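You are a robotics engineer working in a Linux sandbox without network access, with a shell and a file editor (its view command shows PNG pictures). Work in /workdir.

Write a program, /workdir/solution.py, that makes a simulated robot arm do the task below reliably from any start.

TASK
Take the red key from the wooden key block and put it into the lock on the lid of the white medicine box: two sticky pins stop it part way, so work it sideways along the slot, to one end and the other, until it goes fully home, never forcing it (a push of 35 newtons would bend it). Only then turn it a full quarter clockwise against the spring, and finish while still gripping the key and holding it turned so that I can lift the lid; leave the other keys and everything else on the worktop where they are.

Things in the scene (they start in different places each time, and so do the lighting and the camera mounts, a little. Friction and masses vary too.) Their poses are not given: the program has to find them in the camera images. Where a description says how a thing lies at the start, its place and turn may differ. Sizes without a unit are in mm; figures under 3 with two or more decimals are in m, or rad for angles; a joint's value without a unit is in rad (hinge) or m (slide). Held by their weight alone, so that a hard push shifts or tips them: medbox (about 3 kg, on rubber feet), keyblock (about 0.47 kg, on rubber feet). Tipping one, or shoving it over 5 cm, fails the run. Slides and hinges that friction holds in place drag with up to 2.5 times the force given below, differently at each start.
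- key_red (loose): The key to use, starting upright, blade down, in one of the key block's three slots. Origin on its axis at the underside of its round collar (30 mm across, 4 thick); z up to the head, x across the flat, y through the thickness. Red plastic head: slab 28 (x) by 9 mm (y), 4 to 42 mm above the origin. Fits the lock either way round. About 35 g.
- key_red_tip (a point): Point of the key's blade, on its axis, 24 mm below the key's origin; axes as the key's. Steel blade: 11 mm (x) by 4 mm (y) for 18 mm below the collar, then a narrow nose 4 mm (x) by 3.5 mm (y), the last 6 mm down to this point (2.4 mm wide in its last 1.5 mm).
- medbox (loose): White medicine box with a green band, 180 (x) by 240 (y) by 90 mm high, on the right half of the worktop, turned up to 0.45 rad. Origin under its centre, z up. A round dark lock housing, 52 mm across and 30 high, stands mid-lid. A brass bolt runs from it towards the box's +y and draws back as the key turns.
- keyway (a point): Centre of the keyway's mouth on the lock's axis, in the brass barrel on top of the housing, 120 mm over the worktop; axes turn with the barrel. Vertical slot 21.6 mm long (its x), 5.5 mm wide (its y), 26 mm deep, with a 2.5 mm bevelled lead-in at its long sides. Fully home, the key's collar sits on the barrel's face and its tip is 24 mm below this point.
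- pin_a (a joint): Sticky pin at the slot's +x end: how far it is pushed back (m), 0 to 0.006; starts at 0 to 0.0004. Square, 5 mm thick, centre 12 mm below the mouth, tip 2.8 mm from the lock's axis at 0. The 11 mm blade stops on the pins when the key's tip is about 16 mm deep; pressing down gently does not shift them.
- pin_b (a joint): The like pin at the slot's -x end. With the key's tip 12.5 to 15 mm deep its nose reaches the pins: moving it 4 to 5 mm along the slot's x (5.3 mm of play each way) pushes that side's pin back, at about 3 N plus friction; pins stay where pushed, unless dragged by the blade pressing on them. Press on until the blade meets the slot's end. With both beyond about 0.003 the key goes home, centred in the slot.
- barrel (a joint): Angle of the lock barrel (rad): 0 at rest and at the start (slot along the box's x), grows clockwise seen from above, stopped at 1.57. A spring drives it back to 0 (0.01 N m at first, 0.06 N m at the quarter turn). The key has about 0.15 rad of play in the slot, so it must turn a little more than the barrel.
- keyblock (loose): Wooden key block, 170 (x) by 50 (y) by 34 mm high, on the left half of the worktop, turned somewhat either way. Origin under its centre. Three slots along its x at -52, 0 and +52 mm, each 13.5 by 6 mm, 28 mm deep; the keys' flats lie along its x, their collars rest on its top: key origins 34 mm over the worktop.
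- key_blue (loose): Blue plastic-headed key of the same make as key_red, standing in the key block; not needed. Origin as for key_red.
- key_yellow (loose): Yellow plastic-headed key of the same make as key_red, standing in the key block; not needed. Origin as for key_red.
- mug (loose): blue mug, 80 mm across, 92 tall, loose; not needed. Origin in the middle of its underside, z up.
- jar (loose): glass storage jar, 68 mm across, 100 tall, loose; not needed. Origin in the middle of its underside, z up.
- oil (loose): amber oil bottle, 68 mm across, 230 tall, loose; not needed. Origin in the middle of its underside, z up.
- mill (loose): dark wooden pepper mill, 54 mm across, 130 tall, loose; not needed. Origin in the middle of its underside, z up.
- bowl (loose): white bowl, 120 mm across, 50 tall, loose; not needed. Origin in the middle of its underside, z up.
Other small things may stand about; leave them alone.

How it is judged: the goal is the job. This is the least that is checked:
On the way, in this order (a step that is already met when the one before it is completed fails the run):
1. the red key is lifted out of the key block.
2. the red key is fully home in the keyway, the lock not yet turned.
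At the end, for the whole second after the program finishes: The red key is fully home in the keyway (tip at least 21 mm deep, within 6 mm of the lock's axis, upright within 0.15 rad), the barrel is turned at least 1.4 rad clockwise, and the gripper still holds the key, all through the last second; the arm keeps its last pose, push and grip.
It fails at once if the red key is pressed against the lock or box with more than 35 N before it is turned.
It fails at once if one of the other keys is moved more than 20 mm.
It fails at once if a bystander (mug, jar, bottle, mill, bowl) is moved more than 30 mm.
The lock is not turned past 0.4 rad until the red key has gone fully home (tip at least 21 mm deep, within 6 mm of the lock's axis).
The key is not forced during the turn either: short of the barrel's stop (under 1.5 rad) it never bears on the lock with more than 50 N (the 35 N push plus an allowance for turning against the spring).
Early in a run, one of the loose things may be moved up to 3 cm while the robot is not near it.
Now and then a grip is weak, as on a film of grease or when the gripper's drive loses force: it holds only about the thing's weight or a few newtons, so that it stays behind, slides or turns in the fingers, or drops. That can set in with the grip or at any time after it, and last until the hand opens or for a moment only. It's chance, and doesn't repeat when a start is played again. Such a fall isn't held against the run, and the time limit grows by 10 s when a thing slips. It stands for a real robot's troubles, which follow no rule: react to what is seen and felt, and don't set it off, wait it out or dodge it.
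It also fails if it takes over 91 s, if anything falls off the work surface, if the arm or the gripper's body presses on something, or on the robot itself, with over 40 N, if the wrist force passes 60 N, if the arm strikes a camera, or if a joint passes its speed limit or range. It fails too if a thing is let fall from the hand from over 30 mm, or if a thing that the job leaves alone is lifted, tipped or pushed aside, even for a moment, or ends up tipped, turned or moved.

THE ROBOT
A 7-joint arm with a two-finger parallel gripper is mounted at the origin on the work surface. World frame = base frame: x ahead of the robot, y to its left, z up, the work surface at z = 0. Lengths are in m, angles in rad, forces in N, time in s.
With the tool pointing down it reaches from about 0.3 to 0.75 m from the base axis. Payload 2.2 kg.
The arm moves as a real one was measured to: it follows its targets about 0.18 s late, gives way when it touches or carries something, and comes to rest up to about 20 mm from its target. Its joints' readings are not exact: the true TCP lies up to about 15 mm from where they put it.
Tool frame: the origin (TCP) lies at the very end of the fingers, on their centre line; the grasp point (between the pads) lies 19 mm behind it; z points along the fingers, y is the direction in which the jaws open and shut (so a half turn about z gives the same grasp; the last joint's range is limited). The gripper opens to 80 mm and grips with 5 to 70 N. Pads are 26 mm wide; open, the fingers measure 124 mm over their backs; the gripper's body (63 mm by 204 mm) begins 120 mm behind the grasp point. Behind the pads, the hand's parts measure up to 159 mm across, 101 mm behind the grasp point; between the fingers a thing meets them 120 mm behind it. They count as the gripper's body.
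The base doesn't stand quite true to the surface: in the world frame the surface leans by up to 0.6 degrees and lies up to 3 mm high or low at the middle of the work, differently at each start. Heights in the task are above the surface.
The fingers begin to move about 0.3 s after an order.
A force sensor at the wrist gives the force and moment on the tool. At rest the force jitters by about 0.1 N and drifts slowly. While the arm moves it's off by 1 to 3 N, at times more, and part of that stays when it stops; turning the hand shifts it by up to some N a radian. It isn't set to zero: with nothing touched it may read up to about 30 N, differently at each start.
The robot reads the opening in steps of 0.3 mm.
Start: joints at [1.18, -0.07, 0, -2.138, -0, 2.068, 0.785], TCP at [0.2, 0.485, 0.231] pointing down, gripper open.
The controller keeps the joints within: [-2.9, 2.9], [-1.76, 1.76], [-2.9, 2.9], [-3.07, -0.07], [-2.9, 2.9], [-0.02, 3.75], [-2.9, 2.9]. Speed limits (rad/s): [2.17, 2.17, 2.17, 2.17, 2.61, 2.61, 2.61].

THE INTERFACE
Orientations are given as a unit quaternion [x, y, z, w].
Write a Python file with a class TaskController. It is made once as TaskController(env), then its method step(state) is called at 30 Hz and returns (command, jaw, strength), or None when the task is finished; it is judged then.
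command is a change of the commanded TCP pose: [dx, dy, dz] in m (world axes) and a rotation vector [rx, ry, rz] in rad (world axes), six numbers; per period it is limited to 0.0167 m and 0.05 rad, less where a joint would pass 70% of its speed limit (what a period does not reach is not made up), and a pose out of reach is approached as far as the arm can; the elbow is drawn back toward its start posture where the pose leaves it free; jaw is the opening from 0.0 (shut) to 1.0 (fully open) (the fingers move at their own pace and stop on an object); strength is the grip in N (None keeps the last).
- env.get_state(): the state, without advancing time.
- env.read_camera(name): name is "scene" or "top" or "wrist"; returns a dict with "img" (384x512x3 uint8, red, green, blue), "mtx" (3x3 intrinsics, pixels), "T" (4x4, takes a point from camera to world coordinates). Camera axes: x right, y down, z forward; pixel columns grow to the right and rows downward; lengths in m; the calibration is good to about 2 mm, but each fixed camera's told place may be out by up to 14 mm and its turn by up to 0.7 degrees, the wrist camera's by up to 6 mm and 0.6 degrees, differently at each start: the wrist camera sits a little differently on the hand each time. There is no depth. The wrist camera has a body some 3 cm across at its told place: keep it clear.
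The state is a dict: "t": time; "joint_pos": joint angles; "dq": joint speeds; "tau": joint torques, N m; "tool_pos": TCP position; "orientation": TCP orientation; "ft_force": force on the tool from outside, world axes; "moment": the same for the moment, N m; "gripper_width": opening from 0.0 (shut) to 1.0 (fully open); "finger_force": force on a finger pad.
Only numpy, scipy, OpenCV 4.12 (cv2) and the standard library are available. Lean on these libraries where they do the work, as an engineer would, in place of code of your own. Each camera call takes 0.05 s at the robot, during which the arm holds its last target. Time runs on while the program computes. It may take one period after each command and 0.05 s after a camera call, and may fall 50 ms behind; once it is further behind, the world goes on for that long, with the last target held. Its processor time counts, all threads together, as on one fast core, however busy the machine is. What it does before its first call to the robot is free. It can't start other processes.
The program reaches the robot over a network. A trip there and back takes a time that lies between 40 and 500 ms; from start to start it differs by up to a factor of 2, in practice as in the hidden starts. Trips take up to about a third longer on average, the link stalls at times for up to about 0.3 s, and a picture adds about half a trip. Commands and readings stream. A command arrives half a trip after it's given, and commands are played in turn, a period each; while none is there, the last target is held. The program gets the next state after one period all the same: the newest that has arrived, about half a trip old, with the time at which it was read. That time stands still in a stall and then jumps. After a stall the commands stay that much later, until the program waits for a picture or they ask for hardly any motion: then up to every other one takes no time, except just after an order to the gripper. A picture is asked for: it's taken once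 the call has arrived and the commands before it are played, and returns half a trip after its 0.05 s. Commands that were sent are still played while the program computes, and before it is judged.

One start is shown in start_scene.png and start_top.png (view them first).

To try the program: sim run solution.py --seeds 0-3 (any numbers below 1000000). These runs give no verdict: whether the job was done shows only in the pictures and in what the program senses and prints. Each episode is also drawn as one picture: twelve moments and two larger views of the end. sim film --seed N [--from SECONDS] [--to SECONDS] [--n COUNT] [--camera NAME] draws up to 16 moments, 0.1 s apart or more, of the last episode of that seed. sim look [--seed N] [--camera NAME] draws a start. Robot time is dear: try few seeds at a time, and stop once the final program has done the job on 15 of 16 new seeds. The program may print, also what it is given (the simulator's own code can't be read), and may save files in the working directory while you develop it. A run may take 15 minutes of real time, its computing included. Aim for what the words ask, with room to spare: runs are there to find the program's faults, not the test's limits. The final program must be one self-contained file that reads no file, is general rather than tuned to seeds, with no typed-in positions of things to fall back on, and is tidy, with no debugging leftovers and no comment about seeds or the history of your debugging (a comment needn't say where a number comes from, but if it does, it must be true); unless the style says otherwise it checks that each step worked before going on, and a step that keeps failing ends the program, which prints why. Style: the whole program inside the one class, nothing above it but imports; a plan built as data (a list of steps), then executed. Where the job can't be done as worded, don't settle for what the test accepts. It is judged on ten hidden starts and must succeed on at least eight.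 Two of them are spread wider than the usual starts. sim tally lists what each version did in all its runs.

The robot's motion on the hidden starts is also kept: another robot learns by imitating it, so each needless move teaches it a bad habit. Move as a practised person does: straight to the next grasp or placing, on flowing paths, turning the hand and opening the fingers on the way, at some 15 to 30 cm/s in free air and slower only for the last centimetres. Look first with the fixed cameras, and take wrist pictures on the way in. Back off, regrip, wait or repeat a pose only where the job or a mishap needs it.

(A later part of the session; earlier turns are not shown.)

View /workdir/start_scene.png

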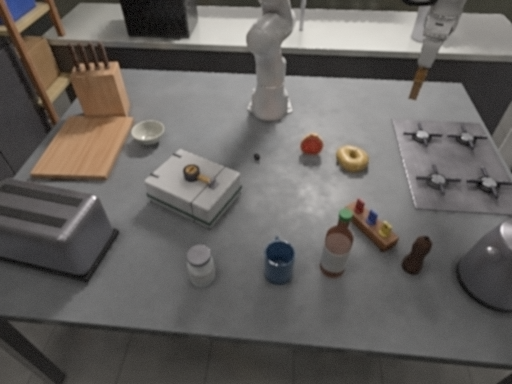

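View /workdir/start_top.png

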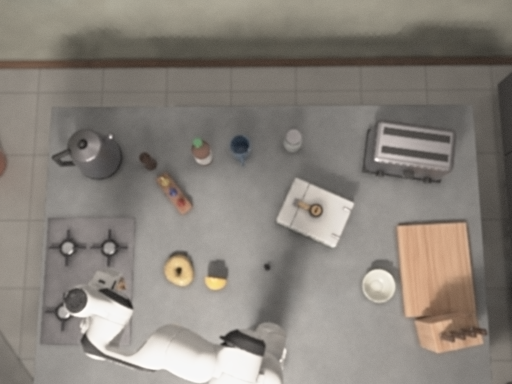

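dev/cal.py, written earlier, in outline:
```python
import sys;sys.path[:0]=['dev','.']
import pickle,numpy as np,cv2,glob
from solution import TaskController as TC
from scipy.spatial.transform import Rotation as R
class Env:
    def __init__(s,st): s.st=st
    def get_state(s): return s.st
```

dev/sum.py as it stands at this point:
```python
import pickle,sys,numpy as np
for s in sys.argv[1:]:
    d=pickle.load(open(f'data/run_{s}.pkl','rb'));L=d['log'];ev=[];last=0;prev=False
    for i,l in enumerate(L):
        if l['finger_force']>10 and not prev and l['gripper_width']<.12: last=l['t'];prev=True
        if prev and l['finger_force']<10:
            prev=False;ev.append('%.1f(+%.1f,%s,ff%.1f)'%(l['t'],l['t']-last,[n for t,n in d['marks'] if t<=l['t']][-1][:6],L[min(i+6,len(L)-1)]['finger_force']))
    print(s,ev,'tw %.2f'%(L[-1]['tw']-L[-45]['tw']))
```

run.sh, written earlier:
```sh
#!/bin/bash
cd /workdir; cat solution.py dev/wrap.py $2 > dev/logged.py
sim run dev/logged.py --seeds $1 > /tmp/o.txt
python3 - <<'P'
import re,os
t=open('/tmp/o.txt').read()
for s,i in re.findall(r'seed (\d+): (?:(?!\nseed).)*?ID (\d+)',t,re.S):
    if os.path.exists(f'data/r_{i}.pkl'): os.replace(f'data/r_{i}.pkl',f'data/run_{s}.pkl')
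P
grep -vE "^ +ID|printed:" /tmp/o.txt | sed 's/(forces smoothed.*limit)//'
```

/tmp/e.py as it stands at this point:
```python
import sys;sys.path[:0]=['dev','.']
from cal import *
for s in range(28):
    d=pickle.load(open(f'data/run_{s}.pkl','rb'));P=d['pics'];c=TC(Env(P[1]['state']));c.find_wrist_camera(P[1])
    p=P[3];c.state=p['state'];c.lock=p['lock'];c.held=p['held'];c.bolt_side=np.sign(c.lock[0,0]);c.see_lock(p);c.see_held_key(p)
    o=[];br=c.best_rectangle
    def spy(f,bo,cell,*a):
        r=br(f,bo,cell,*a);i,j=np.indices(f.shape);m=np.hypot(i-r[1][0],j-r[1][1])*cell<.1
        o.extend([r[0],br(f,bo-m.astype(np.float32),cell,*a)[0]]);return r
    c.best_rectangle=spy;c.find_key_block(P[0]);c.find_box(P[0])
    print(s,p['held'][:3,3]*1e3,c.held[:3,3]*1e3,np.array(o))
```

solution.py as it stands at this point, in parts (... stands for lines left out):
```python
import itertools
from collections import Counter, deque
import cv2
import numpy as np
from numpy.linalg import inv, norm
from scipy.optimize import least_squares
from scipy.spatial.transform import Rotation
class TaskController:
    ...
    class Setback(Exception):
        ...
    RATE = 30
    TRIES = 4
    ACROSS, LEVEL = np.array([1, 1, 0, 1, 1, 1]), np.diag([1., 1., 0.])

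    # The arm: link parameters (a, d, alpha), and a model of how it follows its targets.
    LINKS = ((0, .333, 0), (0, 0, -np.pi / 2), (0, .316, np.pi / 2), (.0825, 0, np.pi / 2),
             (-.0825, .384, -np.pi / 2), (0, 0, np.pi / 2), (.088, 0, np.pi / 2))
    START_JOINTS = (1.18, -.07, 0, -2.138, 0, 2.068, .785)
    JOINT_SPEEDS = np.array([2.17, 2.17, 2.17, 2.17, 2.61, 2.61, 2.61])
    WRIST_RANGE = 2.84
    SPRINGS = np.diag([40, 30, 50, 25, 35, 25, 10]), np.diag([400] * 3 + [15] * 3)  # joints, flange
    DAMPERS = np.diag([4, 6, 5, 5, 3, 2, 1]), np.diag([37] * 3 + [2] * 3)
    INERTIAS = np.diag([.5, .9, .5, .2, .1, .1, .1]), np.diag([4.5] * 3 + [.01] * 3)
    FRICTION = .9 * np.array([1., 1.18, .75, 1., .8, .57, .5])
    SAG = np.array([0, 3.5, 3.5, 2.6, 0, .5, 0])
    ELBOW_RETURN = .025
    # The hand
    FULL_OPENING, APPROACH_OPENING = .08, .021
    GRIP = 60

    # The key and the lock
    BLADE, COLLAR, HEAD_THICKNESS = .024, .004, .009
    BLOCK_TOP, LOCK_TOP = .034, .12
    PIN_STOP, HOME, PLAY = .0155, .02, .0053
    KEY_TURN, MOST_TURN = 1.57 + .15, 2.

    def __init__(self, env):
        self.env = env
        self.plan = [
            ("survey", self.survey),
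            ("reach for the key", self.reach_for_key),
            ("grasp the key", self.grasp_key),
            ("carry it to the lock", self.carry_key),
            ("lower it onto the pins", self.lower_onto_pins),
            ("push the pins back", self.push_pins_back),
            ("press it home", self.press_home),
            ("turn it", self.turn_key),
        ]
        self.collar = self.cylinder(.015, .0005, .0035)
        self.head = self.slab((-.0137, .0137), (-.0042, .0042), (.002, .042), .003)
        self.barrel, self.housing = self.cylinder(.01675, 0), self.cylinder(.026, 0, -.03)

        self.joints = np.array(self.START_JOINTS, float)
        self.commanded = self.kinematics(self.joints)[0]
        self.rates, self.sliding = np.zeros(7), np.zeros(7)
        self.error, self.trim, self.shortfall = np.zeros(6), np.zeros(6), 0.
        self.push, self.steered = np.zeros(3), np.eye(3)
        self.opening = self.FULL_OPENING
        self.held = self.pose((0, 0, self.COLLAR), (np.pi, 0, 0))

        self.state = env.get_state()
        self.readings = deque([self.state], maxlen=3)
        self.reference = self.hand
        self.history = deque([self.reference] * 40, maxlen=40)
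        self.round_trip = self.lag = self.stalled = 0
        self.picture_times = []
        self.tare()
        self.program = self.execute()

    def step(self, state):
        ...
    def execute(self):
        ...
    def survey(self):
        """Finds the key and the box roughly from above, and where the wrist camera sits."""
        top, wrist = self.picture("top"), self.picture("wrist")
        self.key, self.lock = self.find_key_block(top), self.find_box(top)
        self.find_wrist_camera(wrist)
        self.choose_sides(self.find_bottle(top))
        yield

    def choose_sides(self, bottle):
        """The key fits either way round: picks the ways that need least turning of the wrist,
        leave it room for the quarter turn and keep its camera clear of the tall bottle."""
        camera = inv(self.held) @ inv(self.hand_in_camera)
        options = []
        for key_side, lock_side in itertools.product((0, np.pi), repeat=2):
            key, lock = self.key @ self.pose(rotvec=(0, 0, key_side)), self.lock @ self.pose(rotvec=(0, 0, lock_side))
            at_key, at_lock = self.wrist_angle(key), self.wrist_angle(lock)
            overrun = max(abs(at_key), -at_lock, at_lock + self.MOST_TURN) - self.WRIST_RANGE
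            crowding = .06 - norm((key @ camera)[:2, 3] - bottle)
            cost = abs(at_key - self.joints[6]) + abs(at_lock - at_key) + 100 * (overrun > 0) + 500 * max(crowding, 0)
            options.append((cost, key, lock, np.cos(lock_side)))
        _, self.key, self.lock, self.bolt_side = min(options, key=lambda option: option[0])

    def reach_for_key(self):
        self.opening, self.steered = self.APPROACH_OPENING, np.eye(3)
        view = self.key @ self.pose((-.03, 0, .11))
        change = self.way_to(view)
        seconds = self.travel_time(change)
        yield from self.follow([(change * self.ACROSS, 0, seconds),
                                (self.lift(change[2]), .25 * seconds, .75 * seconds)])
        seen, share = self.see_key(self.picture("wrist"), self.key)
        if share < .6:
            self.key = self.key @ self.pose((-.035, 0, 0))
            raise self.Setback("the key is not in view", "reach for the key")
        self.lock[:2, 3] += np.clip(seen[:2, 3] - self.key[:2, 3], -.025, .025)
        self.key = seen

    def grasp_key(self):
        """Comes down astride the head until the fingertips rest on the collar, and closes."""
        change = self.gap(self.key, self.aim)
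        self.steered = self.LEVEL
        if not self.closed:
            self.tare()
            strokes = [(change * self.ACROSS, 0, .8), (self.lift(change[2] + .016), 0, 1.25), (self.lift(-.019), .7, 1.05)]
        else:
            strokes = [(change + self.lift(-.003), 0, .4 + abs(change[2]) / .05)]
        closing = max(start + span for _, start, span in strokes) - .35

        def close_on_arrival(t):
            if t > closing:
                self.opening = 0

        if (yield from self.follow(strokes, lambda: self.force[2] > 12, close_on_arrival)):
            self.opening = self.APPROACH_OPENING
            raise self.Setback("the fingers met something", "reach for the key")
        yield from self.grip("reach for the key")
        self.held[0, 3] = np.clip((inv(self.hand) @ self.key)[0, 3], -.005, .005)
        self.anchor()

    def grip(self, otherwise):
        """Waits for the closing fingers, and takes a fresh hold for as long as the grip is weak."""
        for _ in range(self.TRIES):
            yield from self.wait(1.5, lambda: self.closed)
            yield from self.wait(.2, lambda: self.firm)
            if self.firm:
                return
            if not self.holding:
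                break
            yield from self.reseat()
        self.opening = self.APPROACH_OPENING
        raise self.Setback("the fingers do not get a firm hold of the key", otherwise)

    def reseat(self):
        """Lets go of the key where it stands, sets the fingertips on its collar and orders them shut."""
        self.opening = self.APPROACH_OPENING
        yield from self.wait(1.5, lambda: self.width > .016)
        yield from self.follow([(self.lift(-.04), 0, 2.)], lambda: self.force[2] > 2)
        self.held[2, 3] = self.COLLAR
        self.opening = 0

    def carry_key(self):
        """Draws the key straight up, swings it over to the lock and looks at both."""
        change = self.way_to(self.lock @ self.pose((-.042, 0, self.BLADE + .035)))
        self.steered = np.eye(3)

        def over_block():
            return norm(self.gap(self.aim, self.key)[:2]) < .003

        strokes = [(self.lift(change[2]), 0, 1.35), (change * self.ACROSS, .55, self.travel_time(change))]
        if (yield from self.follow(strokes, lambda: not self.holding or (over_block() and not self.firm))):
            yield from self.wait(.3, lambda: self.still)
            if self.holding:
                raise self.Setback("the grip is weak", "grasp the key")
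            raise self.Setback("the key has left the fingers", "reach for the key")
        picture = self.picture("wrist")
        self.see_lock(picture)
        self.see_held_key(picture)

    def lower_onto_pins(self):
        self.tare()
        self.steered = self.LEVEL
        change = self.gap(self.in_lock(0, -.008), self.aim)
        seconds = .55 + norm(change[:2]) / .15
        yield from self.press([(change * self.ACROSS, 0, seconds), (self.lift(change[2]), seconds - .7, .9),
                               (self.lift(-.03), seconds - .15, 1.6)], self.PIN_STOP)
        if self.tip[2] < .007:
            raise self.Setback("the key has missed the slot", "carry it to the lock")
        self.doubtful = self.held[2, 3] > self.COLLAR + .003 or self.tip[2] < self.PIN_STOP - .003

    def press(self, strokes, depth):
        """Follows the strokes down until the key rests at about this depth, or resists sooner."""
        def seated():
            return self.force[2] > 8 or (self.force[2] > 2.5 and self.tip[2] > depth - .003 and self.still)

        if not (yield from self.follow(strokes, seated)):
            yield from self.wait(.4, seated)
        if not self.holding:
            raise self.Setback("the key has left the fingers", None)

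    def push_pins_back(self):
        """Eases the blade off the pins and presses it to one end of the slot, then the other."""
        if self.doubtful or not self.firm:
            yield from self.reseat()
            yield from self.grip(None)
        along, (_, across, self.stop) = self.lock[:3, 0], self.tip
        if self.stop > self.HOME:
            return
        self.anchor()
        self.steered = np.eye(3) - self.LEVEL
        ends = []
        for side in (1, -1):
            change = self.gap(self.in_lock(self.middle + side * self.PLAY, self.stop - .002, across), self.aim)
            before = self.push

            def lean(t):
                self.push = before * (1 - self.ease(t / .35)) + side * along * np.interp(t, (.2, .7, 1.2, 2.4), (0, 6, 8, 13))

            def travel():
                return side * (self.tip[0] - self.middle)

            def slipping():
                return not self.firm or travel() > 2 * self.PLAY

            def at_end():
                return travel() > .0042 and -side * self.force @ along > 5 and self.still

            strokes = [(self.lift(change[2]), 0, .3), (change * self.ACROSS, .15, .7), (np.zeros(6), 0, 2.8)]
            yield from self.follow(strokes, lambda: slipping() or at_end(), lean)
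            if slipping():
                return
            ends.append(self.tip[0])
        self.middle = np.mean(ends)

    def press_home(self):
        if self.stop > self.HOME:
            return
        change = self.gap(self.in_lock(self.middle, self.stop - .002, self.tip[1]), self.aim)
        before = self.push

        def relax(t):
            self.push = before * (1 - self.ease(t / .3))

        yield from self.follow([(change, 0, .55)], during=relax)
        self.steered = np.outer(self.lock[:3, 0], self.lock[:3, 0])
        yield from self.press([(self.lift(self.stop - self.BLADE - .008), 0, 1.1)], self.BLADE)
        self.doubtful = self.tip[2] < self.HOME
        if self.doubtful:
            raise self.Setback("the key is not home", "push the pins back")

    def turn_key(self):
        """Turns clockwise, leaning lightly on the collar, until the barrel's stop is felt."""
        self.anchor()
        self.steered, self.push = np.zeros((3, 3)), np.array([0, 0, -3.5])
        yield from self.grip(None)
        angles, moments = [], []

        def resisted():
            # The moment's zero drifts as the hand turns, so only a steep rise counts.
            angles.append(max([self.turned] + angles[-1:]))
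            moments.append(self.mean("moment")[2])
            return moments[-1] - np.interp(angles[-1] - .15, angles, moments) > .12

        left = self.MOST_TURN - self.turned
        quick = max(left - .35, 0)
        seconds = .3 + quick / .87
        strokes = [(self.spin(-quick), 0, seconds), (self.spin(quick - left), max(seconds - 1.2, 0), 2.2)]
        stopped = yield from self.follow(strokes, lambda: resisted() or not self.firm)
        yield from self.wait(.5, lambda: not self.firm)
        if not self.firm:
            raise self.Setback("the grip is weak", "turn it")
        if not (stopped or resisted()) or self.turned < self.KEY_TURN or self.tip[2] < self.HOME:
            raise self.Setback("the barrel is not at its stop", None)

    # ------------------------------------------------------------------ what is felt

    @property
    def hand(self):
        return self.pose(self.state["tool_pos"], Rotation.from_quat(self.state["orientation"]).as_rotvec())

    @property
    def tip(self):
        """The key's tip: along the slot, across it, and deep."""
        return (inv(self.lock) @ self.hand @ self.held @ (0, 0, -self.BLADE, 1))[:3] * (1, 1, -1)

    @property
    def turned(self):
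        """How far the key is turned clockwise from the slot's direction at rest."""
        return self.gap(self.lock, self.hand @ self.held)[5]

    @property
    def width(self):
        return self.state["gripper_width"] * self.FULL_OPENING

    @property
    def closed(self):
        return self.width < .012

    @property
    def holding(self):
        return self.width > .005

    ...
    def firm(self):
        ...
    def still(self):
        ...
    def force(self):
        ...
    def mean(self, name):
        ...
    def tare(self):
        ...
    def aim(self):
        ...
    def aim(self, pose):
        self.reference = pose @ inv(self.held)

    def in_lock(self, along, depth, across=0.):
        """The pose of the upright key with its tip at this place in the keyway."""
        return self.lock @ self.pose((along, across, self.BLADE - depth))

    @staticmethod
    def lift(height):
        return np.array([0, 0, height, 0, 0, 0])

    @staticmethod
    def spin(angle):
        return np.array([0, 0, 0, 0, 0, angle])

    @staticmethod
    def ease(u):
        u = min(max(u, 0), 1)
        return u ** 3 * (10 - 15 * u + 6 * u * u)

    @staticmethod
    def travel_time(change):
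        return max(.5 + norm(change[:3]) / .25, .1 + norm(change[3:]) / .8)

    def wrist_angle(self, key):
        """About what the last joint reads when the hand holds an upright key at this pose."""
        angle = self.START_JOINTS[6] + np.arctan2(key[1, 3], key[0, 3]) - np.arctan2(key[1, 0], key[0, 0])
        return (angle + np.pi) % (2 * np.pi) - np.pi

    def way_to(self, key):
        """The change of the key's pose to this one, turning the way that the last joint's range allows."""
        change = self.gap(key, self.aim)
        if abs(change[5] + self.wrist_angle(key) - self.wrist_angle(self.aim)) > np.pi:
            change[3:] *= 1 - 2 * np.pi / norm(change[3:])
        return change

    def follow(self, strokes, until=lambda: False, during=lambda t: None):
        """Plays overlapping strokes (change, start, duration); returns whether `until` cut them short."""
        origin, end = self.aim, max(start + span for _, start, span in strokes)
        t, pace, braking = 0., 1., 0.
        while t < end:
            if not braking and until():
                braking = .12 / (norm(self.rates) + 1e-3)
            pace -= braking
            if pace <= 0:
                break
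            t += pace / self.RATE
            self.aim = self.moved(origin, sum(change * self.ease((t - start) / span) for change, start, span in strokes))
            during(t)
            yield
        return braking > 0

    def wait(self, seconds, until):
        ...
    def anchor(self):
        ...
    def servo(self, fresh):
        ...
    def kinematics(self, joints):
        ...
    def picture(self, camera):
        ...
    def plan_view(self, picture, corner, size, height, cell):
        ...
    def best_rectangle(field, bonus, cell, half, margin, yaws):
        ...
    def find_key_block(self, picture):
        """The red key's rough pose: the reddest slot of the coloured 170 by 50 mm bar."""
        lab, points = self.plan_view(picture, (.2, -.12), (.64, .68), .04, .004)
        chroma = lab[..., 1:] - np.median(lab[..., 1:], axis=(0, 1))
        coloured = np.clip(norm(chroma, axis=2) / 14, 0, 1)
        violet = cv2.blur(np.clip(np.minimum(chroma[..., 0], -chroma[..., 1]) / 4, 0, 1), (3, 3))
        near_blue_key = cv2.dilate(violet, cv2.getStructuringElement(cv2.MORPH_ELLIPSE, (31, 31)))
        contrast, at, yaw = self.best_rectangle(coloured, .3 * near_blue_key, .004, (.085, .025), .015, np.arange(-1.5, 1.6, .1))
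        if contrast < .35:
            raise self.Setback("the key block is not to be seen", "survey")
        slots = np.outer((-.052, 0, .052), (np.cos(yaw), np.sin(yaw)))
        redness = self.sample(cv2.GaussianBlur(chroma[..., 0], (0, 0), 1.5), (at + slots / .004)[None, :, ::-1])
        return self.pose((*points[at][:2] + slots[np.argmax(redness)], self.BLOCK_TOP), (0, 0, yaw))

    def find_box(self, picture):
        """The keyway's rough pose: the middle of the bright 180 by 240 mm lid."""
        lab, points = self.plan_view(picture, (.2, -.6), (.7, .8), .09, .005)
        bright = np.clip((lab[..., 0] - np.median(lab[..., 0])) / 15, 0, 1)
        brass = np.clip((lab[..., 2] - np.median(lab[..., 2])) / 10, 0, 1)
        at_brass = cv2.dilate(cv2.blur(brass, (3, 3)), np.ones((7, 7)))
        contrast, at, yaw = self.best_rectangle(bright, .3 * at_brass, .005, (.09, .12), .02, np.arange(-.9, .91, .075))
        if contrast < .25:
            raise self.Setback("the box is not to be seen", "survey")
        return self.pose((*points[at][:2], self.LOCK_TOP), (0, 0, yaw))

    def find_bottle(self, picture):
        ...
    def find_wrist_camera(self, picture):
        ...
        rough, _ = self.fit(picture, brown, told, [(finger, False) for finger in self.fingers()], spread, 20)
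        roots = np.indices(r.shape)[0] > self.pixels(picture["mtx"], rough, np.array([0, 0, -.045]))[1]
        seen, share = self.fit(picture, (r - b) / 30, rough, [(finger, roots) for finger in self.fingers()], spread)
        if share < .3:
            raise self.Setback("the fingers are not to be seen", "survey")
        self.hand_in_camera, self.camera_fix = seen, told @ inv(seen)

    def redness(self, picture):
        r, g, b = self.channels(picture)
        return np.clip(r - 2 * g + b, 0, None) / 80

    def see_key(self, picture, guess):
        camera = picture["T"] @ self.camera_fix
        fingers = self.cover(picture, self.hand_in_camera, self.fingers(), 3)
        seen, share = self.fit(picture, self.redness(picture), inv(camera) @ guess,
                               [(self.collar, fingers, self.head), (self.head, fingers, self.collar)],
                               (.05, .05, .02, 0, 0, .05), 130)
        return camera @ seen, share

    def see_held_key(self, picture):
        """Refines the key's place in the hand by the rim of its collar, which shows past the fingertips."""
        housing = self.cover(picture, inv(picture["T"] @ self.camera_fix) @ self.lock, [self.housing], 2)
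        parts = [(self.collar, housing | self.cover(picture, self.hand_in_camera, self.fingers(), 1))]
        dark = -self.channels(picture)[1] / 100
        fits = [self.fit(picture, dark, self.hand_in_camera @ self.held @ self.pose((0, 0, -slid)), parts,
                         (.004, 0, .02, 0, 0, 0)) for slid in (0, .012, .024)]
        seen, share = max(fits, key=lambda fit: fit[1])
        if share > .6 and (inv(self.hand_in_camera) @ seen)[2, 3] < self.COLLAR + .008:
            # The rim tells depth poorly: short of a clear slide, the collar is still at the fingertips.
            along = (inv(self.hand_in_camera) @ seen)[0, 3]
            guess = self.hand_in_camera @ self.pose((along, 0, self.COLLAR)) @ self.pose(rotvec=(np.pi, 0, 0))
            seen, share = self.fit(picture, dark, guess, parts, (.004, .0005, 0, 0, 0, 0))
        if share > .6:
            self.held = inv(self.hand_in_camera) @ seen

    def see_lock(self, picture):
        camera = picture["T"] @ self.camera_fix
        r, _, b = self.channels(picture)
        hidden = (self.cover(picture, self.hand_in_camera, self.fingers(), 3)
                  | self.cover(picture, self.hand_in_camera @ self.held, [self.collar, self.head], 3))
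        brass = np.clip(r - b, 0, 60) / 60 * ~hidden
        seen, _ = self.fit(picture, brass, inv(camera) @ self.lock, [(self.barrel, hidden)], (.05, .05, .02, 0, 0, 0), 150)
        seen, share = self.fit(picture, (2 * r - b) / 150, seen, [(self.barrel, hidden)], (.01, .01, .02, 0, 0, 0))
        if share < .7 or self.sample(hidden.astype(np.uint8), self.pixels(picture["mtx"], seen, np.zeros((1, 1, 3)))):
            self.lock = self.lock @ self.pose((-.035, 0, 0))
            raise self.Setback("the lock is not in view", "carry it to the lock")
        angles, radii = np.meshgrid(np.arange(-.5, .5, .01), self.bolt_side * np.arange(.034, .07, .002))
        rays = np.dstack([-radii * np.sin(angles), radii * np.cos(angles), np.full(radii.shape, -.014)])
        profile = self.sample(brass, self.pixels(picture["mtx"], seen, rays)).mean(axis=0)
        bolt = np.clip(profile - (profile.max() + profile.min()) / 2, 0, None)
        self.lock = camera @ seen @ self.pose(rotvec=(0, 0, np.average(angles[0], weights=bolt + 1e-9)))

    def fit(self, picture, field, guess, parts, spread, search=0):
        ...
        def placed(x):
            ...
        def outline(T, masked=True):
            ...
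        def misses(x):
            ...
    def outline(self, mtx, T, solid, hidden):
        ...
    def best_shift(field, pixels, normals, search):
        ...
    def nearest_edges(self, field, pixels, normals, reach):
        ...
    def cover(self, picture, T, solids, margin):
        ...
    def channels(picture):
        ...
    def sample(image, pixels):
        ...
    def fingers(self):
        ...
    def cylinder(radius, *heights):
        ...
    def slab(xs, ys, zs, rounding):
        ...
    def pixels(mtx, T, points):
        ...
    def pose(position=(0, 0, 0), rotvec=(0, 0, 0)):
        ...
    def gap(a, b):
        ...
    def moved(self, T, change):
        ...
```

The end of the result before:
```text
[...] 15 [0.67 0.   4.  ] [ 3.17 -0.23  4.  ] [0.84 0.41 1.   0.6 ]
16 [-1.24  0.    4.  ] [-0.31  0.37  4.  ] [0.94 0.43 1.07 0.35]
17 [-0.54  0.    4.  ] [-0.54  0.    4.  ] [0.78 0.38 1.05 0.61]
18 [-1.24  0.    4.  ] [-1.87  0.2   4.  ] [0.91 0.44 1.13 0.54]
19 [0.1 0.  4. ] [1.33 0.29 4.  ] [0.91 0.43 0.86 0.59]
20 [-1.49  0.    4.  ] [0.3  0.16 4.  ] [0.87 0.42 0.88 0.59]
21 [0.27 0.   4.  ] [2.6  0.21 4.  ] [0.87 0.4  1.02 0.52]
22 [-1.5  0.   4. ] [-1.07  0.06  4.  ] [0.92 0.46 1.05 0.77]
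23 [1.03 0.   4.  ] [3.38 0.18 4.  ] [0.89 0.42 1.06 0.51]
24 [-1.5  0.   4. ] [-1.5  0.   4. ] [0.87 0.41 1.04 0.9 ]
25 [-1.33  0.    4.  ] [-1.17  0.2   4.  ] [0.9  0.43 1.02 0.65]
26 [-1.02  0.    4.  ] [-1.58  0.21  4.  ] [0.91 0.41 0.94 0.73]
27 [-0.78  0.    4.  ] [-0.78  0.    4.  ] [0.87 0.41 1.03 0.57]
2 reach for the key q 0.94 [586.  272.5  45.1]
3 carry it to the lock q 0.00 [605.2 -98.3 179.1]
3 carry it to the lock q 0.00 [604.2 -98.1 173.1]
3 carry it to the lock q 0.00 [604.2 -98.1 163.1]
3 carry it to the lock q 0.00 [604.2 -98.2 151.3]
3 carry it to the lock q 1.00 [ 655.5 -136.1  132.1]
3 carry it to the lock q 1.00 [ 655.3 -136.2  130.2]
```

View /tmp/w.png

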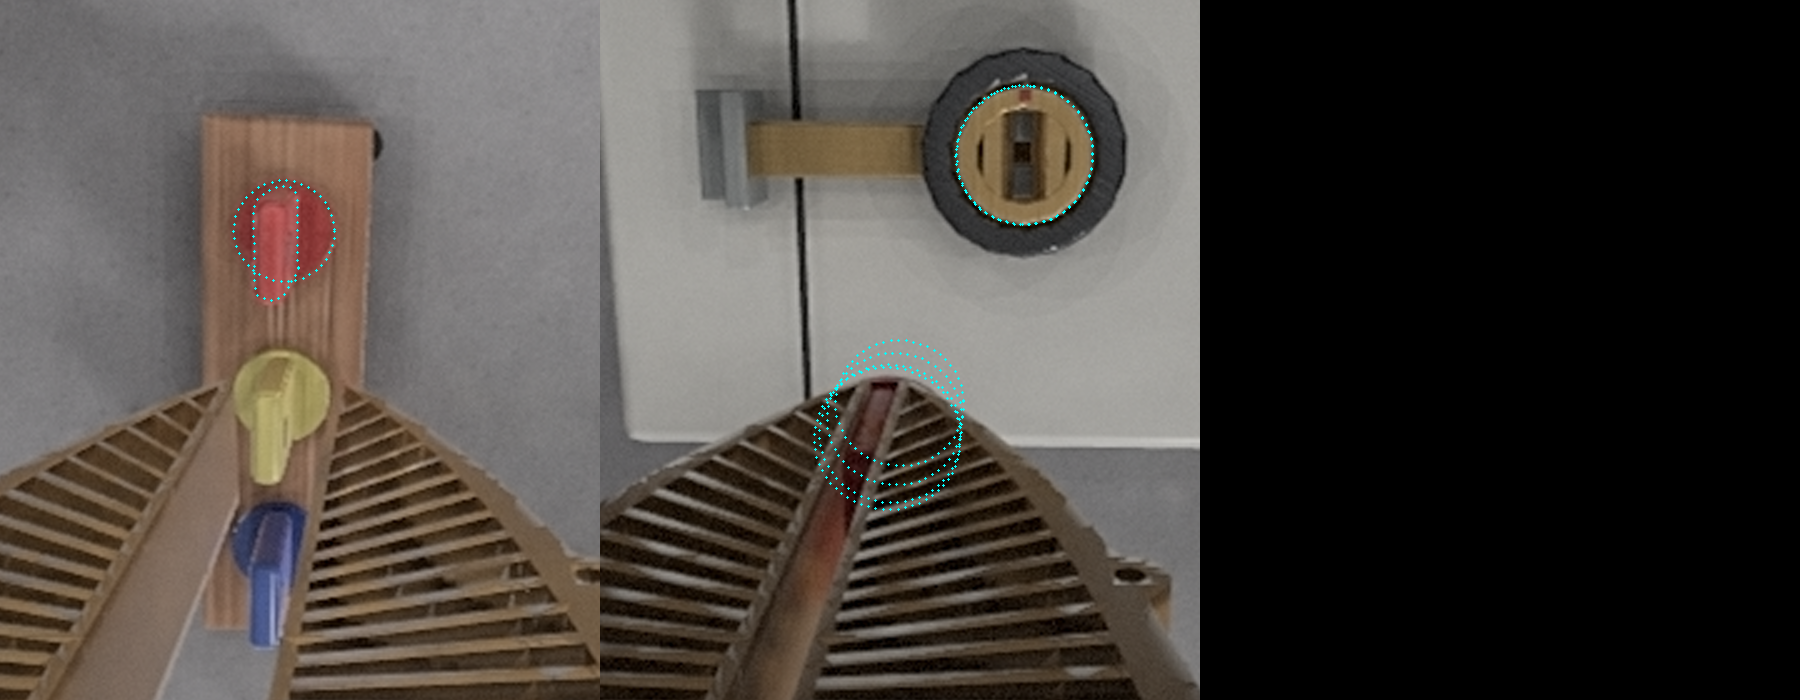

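```bash
cd /workdir; cat > /tmp/e2.py <<'E'
import sys;sys.path[:0]=['dev','.']
from cal import *
ims=[]
for s in (24,22,11,19,26,1):
    d=pickle.load(open(f'data/run_{s}.pkl','rb'));P=d['pics'];c=TC(Env(P[1]['state']));br=c.best_rectangle;im=P[0]['img'][...,::-1].copy()
    def spy(f,bo,cell,*a):
        r=br(f,bo,cell,*a);i,j=np.indices(f.shape);m=np.hypot(i-r[1][0],j-r[1][1])*cell<.1
        r2=br(f,bo-m.astype(np.float32),cell,*a)
        for q,col in((r,(0,255,0)),(r2,(0,0,255))):
            u=c.pixels(P[0]['mtx'],inv(P[0]['T']),np.array([.2+q[1][0]*cell,-.6+q[1][1]*cell,.09]));cv2.circle(im,tuple(u.astype(int)),12,col)
        return r
    c.best_rectangle=spy;c.find_box(P[0]);ims.append(im)
cv2.imwrite('/tmp/w.png',np.vstack([np.hstack(ims[:3]),np.hstack(ims[3:])]))
E
python3 /tmp/e2.py
```

View /tmp/w.png

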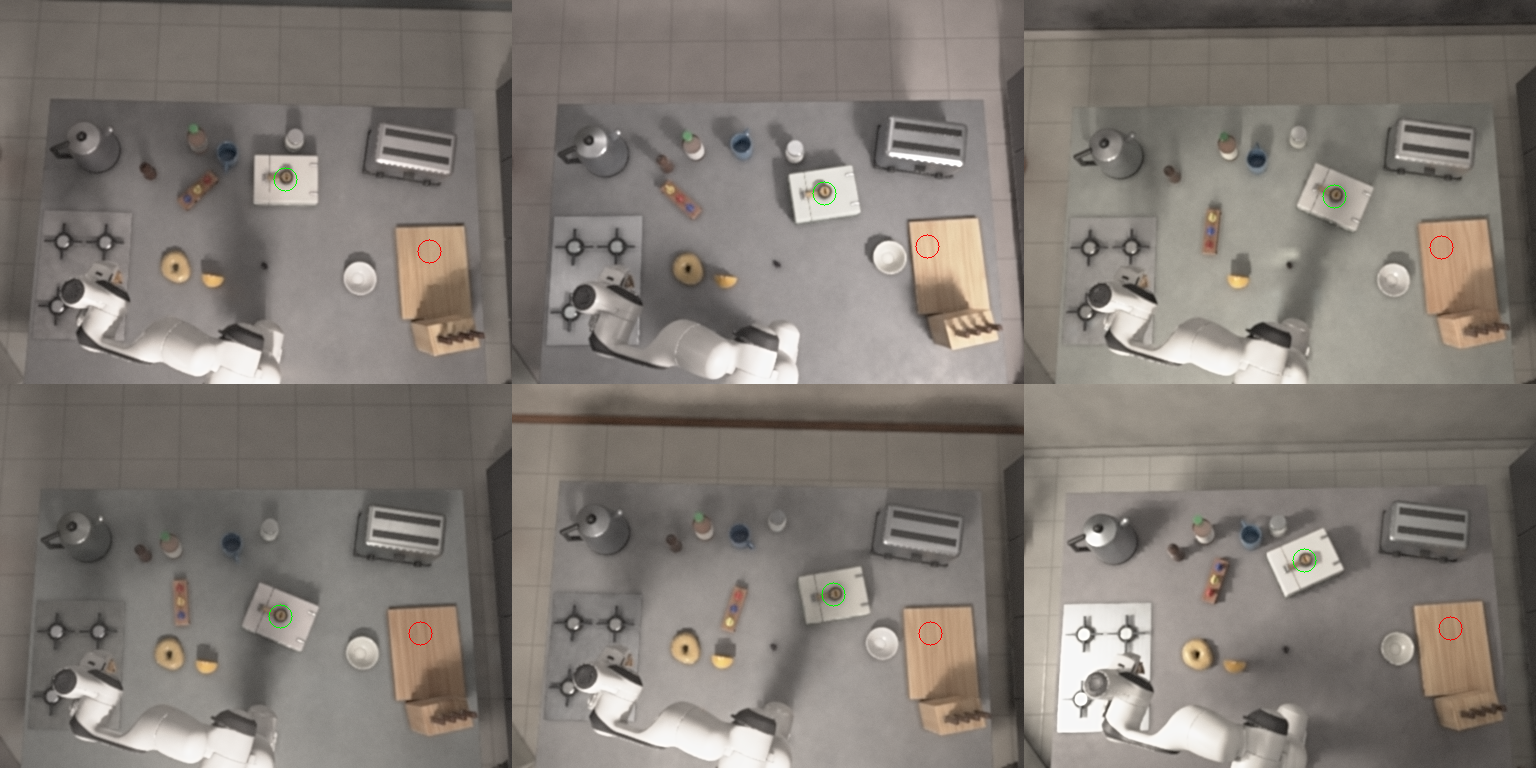

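```bash
cd /workdir; python3 - <<'E'
s=open('solution.py').read()
a=s.index("        bright = np.clip((lab");b=s.index('            raise self.Setback("the box is not')
s=s[:a]+'''        lab -= np.median(lab, axis=(0, 1))
        white = np.clip((lab[..., 0] - 2 * norm(lab[..., 1:], axis=2)) / 12, 0, 1)
        at_brass = cv2.dilate(cv2.blur(np.clip(lab[..., 2] / 10, 0, 1), (3, 3)), np.ones((7, 7)))
        contrast, at, yaw = self.best_rectangle(white, .3 * at_brass, .005, (.09, .12), .02, np.arange(-.9, .91, .075))
        if contrast < .45:
'''+s[b:]
s=s.replace("        if contrast < .35:","        if contrast < .5:").replace("the middle of the bright 180 by 240 mm lid","the brass in the middle of the white 180 by 240 mm lid")
s=s.replace("the reddest slot of the coloured 170 by 50 mm bar","the reddest slot of the coloured 170 by 50 mm bar that holds the blue key")

a=s.index("    def choose_sides");b=s.index("    # ------------------------------------------------------------------ what is felt")
s=s[:a]+'''    def choose_sides(self, bottle):
        """Picks which way round to take and to insert the key: with least turning of the wrist,
        room left for the quarter turn, and the wrist camera clear of the tall bottle."""
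        camera = inv(self.hand_in_camera @ self.held)
        options = []
        for key_side, lock_side in itertools.product((0, np.pi), repeat=2):
            key, lock = self.moved(self.key, self.spin(key_side)), self.moved(self.lock, self.spin(lock_side))
            at_key, at_lock = self.wrist_angle(key), self.wrist_angle(lock)
            overrun = max(abs(at_key) + .08, .08 - at_lock, at_lock + self.KEY_TURN + .22) > self.WRIST_RANGE
            crowding = max(.06 - norm((key @ camera)[:2, 3] - bottle), 0)
            cost = abs(at_key - self.joints[6]) + abs(at_lock - at_key) + 100 * overrun + 500 * crowding
            options.append((cost, key, lock, np.cos(lock_side)))
        _, self.key, self.lock, self.bolt_side = min(options, key=lambda option: option[0])

    def reach_for_key(self):
        """Flies to a little short of the key and above it, and looks."""
        self.opening, self.steered = self.APPROACH_OPENING, np.eye(3)
        yield from self.follow(self.flight(self.key @ self.pose((-.03 - self.further_back, 0, .11))))
        seen = self.see_key(self.picture("wrist"))
        if seen is None:
            self.further_back += .035
            raise self.Setback("the key is not in view", "reach for the key")
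        # Most of the top camera's error is the same at the box as here.
        self.lock[:2, 3] += np.clip(seen[:2, 3] - self.key[:2, 3], -.025, .025)
        seen[:2, 3] -= self.OVERREACH * seen[:2, 3] / norm(seen[:2, 3])
        self.key, self.further_back = seen, 0.

    def grasp_key(self):
        """Comes down astride the head until the fingertips rest on the collar, and closes."""
        change = self.gap(self.key, self.aim)
        self.steered = self.LEVEL
        if self.closed:
            seconds = .3 + abs(change[2]) / .05
            strokes = [(change + self.lift(-.003), 0, seconds)]
        else:
            self.tare()
            seconds = 1.75
            strokes = [(change * self.ACROSS, 0, .8), (self.lift(change[2] + .016), 0, 1.25),
                       (self.lift(-.019), .7, seconds - .7)]

        def close_on_arrival(t):
            if t > seconds - .35:
                self.opening = 0

        if (yield from self.follow(strokes, lambda: self.force[2] > 12, close_on_arrival)):
            yield from self.open_fingers()
            raise self.Setback("the fingers met something", "reach for the key")
        yield from self.grip("reach for the key")
        self.anchor()

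    def carry_key(self):
        """Draws the key straight up, swings it over to a little short of the lock and looks at both."""
        def from_block():
            return norm(self.gap(self.aim, self.key)[:2])

        def failing():
            return not self.holding or (from_block() < .003 and not self.firm)

        self.steered = np.eye(3)
        view = self.lock @ self.pose((-.045 - self.further_back, 0, self.BLADE + .035))
        if (yield from self.follow(self.flight(view), failing)):
            yield from self.wait(.3, lambda: self.still)
            if self.holding:
                raise self.Setback("the grip is weak", "grasp the key")
            if from_block() < .15:
                raise self.Setback("the key has stayed behind", "reach for the key")
            raise self.Setback("the key has dropped on the way, and a lying key cannot be stood up again", None)
        picture = self.picture("wrist")
        seen = self.see_lock(picture)
        if seen is None:
            self.further_back += .035
            raise self.Setback("the lock is not in view", "carry it to the lock")
        self.lock, self.further_back = seen, 0.
        self.see_held_key(picture)

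    def lower_onto_pins(self):
        self.tare()
        self.steered = self.LEVEL
        change = self.gap(self.in_lock(0, -.008), self.aim)
        seconds = .55 + norm(change[:2]) / .15
        yield from self.press([(change * self.ACROSS, 0, seconds), (self.lift(change[2]), seconds - .7, .9),
                               (self.lift(-.03), seconds - .15, 1.6)], self.PIN_STOP)
        self.middle, _, depth = self.tip
        if depth < .005:
            raise self.Setback("the key has missed the slot", "carry it to the lock")
        self.doubtful = self.held[2, 3] > self.COLLAR or depth < self.PIN_STOP - .003

    def push_pins_back(self):
        """Eases the blade off the pins and presses it to one end of the slot, then the other."""
        if self.doubtful or not self.firm:
            yield from self.reseat()
            yield from self.grip(None)
        _, self.across, self.depth = self.tip
        if self.depth > self.HOME:
            return
        self.anchor()
        self.steered = np.eye(3) - self.LEVEL
        # Away from the base first: the longer stroke then tends to dip, not to lift the nose out.
        outward = np.sign(self.lock[:3, 0] @ self.lock[:3, 3])
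        ends = []
        for side, seconds in ((outward, .7), (-outward, .9)):
            if not (yield from self.press_to_end(side, seconds)):
                return
            ends.append(self.tip[0])
        self.middle = np.mean(ends)

    def press_to_end(self, side, seconds):
        """Moves along the slot and leans on its pin, ever harder; returns whether the slot's end was felt."""
        direction, before = side * self.lock[:3, 0], self.push
        change = self.gap(self.in_lock(self.middle + side * self.PLAY, self.depth - self.EASE_OFF, self.across), self.aim)

        def lean(t):
            strength = np.interp(t - seconds, (-.4, 0, .5, 1.7), (0, 6, 8, 13))
            self.push = before * (1 - self.ease(t / .3)) + strength * direction

        def travel():
            return side * (self.tip[0] - self.middle)

        def slipping():
            return not self.firm or travel() > 2 * self.PLAY

        def at_end():
            return travel() > self.PLAY - .001 and -self.force @ direction > 5 and self.still

        strokes = [(self.lift(change[2]), 0, .3), (change * self.ACROSS, .1, seconds), (np.zeros(6), seconds, 2.2)]
        yield from self.follow(strokes, lambda: slipping() or at_end(), lean)
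        return not slipping()

    def press_home(self):
        """Returns to the middle of the slot and goes down between the pins."""
        if self.depth > self.HOME:
            return
        before = self.push

        def relax(t):
            self.push = before * (1 - self.ease(t / .3))

        change = self.gap(self.in_lock(self.middle, self.depth - self.EASE_OFF, self.across), self.aim)
        yield from self.follow([(change, 0, .55)], during=relax)
        self.steered = np.outer(self.lock[:3, 0], self.lock[:3, 0])
        yield from self.press([(self.lift(self.depth - self.BLADE - .008), 0, 1.1)], self.BLADE)
        self.doubtful = self.tip[2] < self.HOME
        if self.doubtful:
            raise self.Setback("the key is not home", "push the pins back")

    def turn_key(self):
        """Turns clockwise, leaning lightly on the collar, until the barrel's stop is felt."""
        self.anchor()
        self.steered, self.push = np.zeros((3, 3)), np.array([0, 0, -3.5])
        yield from self.grip(None)

        def at_stop():
            # The moment's zero drifts as the hand turns, so only a rise above its trend counts.
            angle = max([self.turned] + self.angles[-1:])
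            self.angles.append(angle)
            self.moments.append(self.mean("moment")[2])
            long_ago, lately = np.interp((angle - .5, angle - .2), self.angles, self.moments)
            return angle > .6 and self.moments[-1] - lately - (lately - long_ago) * 2 / 3 > .12

        left = min(self.MOST_TURN - self.turned, self.WRIST_RANGE - self.state["joint_pos"][6])
        quick = np.clip(self.KEY_TURN - .07 - self.turned, 0, left)
        seconds = .3 + quick / .87
        strokes = [(self.spin(-quick), 0, seconds), (self.spin(quick - left), max(seconds - 1.2, 0), 2.2)]
        felt = yield from self.follow(strokes, lambda: not self.firm or at_stop())
        yield from self.wait(.5, lambda: not self.firm)
        if not self.firm:
            raise self.Setback("the grip is weak", "turn it")
        if self.turned < self.KEY_TURN or self.tip[2] < self.HOME or not (felt or at_stop()):
            raise self.Setback("the barrel's stop was not felt where it should be", None)

    # ------------------------------------------------------------------ parts of steps

    def grip(self, otherwise):
        """Waits for the closing fingers, and takes a fresh hold for as long as the grip is weak."""
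        for _ in range(self.TRIES):
            yield from self.wait(1.5, lambda: self.closed)
            yield from self.wait(.2, lambda: self.firm)
            if self.firm:
                return
            if not self.holding:
                break
            yield from self.reseat()
        yield from self.open_fingers()
        raise self.Setback("the fingers do not get a firm hold of the key", otherwise)

    def open_fingers(self):
        self.opening = self.APPROACH_OPENING
        yield from self.wait(1.5, lambda: self.width > .016)

    def reseat(self):
        """Lets go of the key where it stands, sets the fingertips on its collar and orders them shut."""
        yield from self.open_fingers()
        if not self.push.any():
            yield from self.follow([(self.lift(-.04), 0, 2.)], lambda: self.force[2] > 2)
        self.held[2, 3], self.opening = self.COLLAR, 0

    def press(self, strokes, depth):
        """Follows the strokes down until the key rests at about this depth, or resists sooner."""
        def seated():
            return self.force[2] > 8 or (self.force[2] > 2.5 and self.tip[2] > depth - .003 and self.still)

        if not (yield from self.follow(strokes, seated)):
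            yield from self.wait(.4, seated)
        if not self.holding:
            raise self.Setback("the key has left the fingers", None)

'''+s[b:]
a=s.index("    @staticmethod\n    def travel_time");b=s.index("    def wrist_angle")
s=s[:a]+s[b:]
a=s.index("    def way_to");b=s.index("    def follow")
s=s[:a]+'''    def flight(self, key):
        """Strokes to this pose of the key: up first or down last, turning as the last joint's range allows."""
        change = self.gap(key, self.aim)
        if abs(change[5] + self.wrist_angle(key) - self.wrist_angle(self.aim)) > np.pi:
            change[3:] *= 1 - 2 * np.pi / norm(change[3:])
        seconds = max(.5 + norm(change[:3]) / .25, .1 + norm(change[3:]) / .75)
        if change[2] > .01:
            return [(self.lift(change[2]), 0, 1.35), (change * self.ACROSS, .55, seconds)]
        return [(change * self.ACROSS, 0, seconds), (self.lift(change[2]), .25 * seconds, .75 * seconds)]

'''+s[b:]
a=s.index("    def redness");b=s.index("    def see_held_key")
s=s[:a]+'''    def see_key(self, picture):
        """The pose of the red key standing near where it is expected, or None."""
        camera = picture["T"] @ self.camera_fix
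        r, g, b = self.channels(picture)
        fingers = self.cover(picture, self.hand_in_camera, self.fingers(), 3)
        seen, share = self.fit(picture, np.clip(r - 2 * g + b, 0, None) / 80, inv(camera) @ self.key,
                               [(self.collar, fingers, self.head), (self.head, fingers, self.collar)],
                               (.05, .05, .02, 0, 0, .05), 130)
        plausible = abs((camera @ seen)[2, 3] - self.BLOCK_TOP) < .025
        return camera @ seen if share > .6 and plausible and self.in_view(picture, seen, fingers) else None

    def in_view(self, picture, T, hidden):
        return not self.sample(hidden.astype(np.uint8), self.pixels(picture["mtx"], T, np.zeros((1, 1, 3)))).any()

'''+s[b:]
a=s.index("        if share < .7 or self.sample(hidden");b=s.index("        angles, radii =")
s=s[:a]+'''        if share < .7 or abs((camera @ seen)[2, 3] - self.LOCK_TOP) > .025 or not self.in_view(picture, seen, hidden):
            return None
'''+s[b:]
s=s.replace("        self.lock = camera @ seen @ self.pose(rotvec","        return camera @ seen @ self.pose(rotvec")
s=s.replace("    def see_lock(self, picture):\n",'    def see_lock(self, picture):\n        """The keyway\'s pose, or None: its place from the round brass barrel, its turn from the bolt."""\n')
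s=s.replace("WRIST_RANGE = 2.84","WRIST_RANGE = 2.86\n    OVERREACH = .002  # coming down on a thing, the hand ends about this much further out than the camera puts it")
s=s.replace("PIN_STOP, HOME, PLAY = .0155, .02, .0053","PIN_STOP, HOME, PLAY, EASE_OFF = .0155, .02, .0053, .0018")
s=s.replace("        self.held = self.pose((0, 0, self.COLLAR), (np.pi, 0, 0))\n","        self.held = self.pose((0, 0, self.COLLAR), (np.pi, 0, 0))\n        self.further_back, self.angles, self.moments = 0., [], []\n")
open('solution.py','w').write(s)
E
sed -i 's/c.see_lock(p);c.see_held_key(p)/c.lock=c.see_lock(p);c.see_held_key(p)/' /tmp/e.py; python3 /tmp/e.py | cut -d'[' -f4 | tr '\n' ' '
cat > dev/brief.sh <<'E'
#!/bin/bash
cd /workdir; dev/run.sh $1 $2 > /tmp/b.txt; cut -c1-130 /tmp/b.txt | grep -vE "survey   |reach for the key  |drawn"; python3 dev/sum.py $(seq ${1%-*} ${1#*-})
E
chmod +x dev/brief.sh; dev/brief.sh 19-23
```

```text
0.91 0.4  1.04 0.41] 0.9  0.42 1.05 0.44] 0.89 0.43 1.02 0.47] 0.89 0.41 0.82 0.45] 0.91 0.43 0.96 0.48] 0.9  0.42 1.05 0.35] 0.88 0.4  1.02 0.43] 0.91 0.41 0.96 0.45] 0.87 0.4  0.99 0.48] 0.88 0.42 1.04 0.41] 0.86 0.4  1.   0.41] 0.95 0.45 0.76 0.45] 0.92 0.44 0.81 0.39] 0.81 0.42 0.84 0.41] 0.88 0.42 0.89 0.42] 0.84 0.41 0.97 0.43] 0.94 0.43 1.04 0.36] 0.78 0.38 1.03 0.39] 0.91 0.44 1.1  0.38] 0.91 0.43 0.77 0.43] 0.87 0.42 0.79 0.44] 0.87 0.4  0.99 0.41] 0.92 0.46 1.04 0.44] 0.89 0.42 1.05 0.46] 0.87 0.41 1.03 0.43] 0.9  0.43 1.   0.5 ] 0.91 0.41 0.84 0.45] 0.87 0.41 1.03 0.44] seed 19: ran (20.55 s, 0.21 s of it while the program computed)
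  peaks : {'wrist_N': 7.62, 'joint_speed': 0.66}
        5.7 grasp the key            tip [  37.5 -394.9  103. ] F [0.  1.7 3.5] w 7.0 ff 61 held [0. 0. 4. 0.]
        8.7 carry it to the lock     tip [-36.9  10.5 -30.9] F [-0.1 -0.  -1.1] w 7.0 ff 61 held [-0.4  0.4  4.   0. ]
       10.9 lower it onto the pins   tip [-0.2 -0.8 15.1] F [-1.1  1.2  4.4] w 7.0 ff 61 held [-0.4  0.4  4.   0. ]
       14.6 push the pins back       tip [ 6.6 -0.9 14.5] F [ 5.5 -2.4  1. ] w 7.0 ff 61 held [-0.4  0.4  4.   0. ]
       16.1 press it home            tip [ 0.1 -1.  23.3] F [-1.   0.8  3.6] w 7.0 ff 61 held [-0.4  0.4  4.   0. ]
       19.1 turn it                  tip [-0.1 -0.8 23.1] F [0.5 0.1 2.2] w 7.0 ff 61 held [-0.4  0.4  4.   0. ]
    The key is home, turned and held.
seed 20: ran (20.32 s, 0.28 s of it while the program computed)
  peaks : {'wrist_N': 7.48, 'joint_speed': 0.54}
        5.9 grasp the key            tip [ 29.  206.9 103.6] F [-1.9  1.3  3.7] w 6.6 ff 60 held [0. 0. 4. 0.]
        8.3 carry it to the lock     tip [-35.7  18.8 -27.8] F [-0.3 -0.1 -0.3] w 6.6 ff 60 held [2.2 0.1 4.  0. ]
       10.5 lower it onto the pins   tip [ 0.9 -0.3 14.9] F [-0.4  0.3  3.8] w 6.6 ff 61 held [2.2 0.1 4.  0. ]
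       14.1 push the pins back       tip [-5.8 -0.3 14. ] F [ 6.4  0.1 -1. ] w 6.6 ff 61 held [2.2 0.1 4.  0. ]
       15.7 press it home            tip [ 0.1  0.3 23.3] F [-0.7  0.5  3.6] w 6.6 ff 61 held [2.2 0.1 4.  0. ]
       18.8 turn it                  tip [ 1.   0.7 23.3] F [ 1.1 -1.4  2.8] w 7.0 ff 61 held [2.2 0.1 4.  0. ]
    The key is home, turned and held.
seed 21: ran (20.55 s, 0.27 s of it while the program computed)
  peaks : {'wrist_N': 7.0, 'joint_speed': 0.66}
        5.2 grasp the key            tip [ 298.1 -350.8  103.8] F [0.7 1.1 3.9] w 6.6 ff 61 held [0. 0. 4. 0.]
        8.6 carry it to the lock     tip [-21.8 -25.2 -26.9] F [-0.2 -0.   0.1] w 6.6 ff 61 held [2.  0.1 4.  0. ]
       10.8 lower it onto the pins   tip [-0.1 -0.4 16.1] F [-0.5  0.4  3.5] w 6.6 ff 61 held [2.  0.1 4.  0. ]
       14.5 push the pins back       tip [ 5.8  0.3 15.2] F [ 6.  -2.  -0.4] w 6.6 ff 61 held [2.  0.1 4.  0. ]
       16.1 press it home            tip [ 0.  -0.1 24.4] F [-0.3  0.9  3.1] w 6.6 ff 61 held [2.  0.1 4.  0. ]
       19.1 turn it                  tip [-0.1  0.5 24.2] F [-0.5  0.3  4. ] w 6.6 ff 61 held [2.  0.1 4.  0. ]
    The key is home, turned and held.
seed 22: ran (21.4 s, 0.23 s of it while the program computed)
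  peaks : {'wrist_N': 7.31, 'joint_speed': 0.53}
        5.2 grasp the key            tip [ 75.8 535.5 105.8] F [-1.3  1.   3.6] w 7.3 ff 40 held [0. 0. 4. 0.]
        9.1 carry it to the lock     tip [-56.8  17.3 -29.9] F [-0.4 -0.4  0.2] w 7.0 ff 60 held [ 0.7  0.2  4.  -0. ]
       11.5 lower it onto the pins   tip [ 1.1 -0.3 15.3] F [-0.3  0.8  3.6] w 7.0 ff 60 held [ 0.7  0.2  4.  -0. ]
       15.3 push the pins back       tip [-6.2 -0.5 14.6] F [ 6.1  1.1 -0.4] w 7.0 ff 61 held [ 0.7  0.2  4.  -0. ]
       16.9 press it home            tip [ 0.2 -0.  23.8] F [-0.7  0.9  3.1] w 7.0 ff 61 held [ 0.7  0.2  4.  -0. ]
       19.9 turn it                  tip [-0.   0.2 23.8] F [1.2 0.2 2.6] w 7.0 ff 61 held [ 0.7  0.2  4.  -0. ]
    The key is home, turned and held.
seed 23: ran (21.47 s, 0.28 s of it while the program computed)
  peaks : {'wrist_N': 7.88, 'joint_speed': 0.65}
        5.5 grasp the key            tip [ 413.9 -355.3  104.5] F [0.8 1.3 3. ] w 6.6 ff 61 held [0. 0. 4. 0.]
        9.4 carry it to the lock     tip [-18.  -21.5 -24.5] F [ 0.5 -0.4 -0.2] w 6.6 ff 61 held [ 2.3  0.2  4.  -0. ]
       11.5 lower it onto the pins   tip [-0.2 -0.4 15.3] F [-1.1  0.6  4.8] w 6.6 ff 61 held [ 2.3  0.2  4.  -0. ]
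       15.5 push the pins back       tip [ 5.8  0.1 14.8] F [ 5.5 -1.9  0.9] w 6.6 ff 61 held [ 2.3  0.2  4.  -0. ]
       17.1 press it home            tip [-0.3 -0.2 23.6] F [-0.8  0.9  2.9] w 6.6 ff 61 held [ 2.3  0.2  4.  -0. ]
       20.0 turn it                  tip [ 0.5  1.1 23.4] F [ 0.3 -0.7  3.6] w 6.6 ff 61 held [ 2.3  0.2  4.  -0. ]
    The key is home, turned and held.
5 run
19 ['11.4(+5.7,push t,ff1.7)'] tw 0.32
20 ['11.1(+5.2,push t,ff2.3)'] tw 0.16
21 ['11.3(+6.1,push t,ff1.8)'] tw 0.23
22 ['12.0(+6.8,push t,ff1.6)'] tw 0.25
23 ['12.0(+6.5,push t,ff2.1)'] tw 0.48
```

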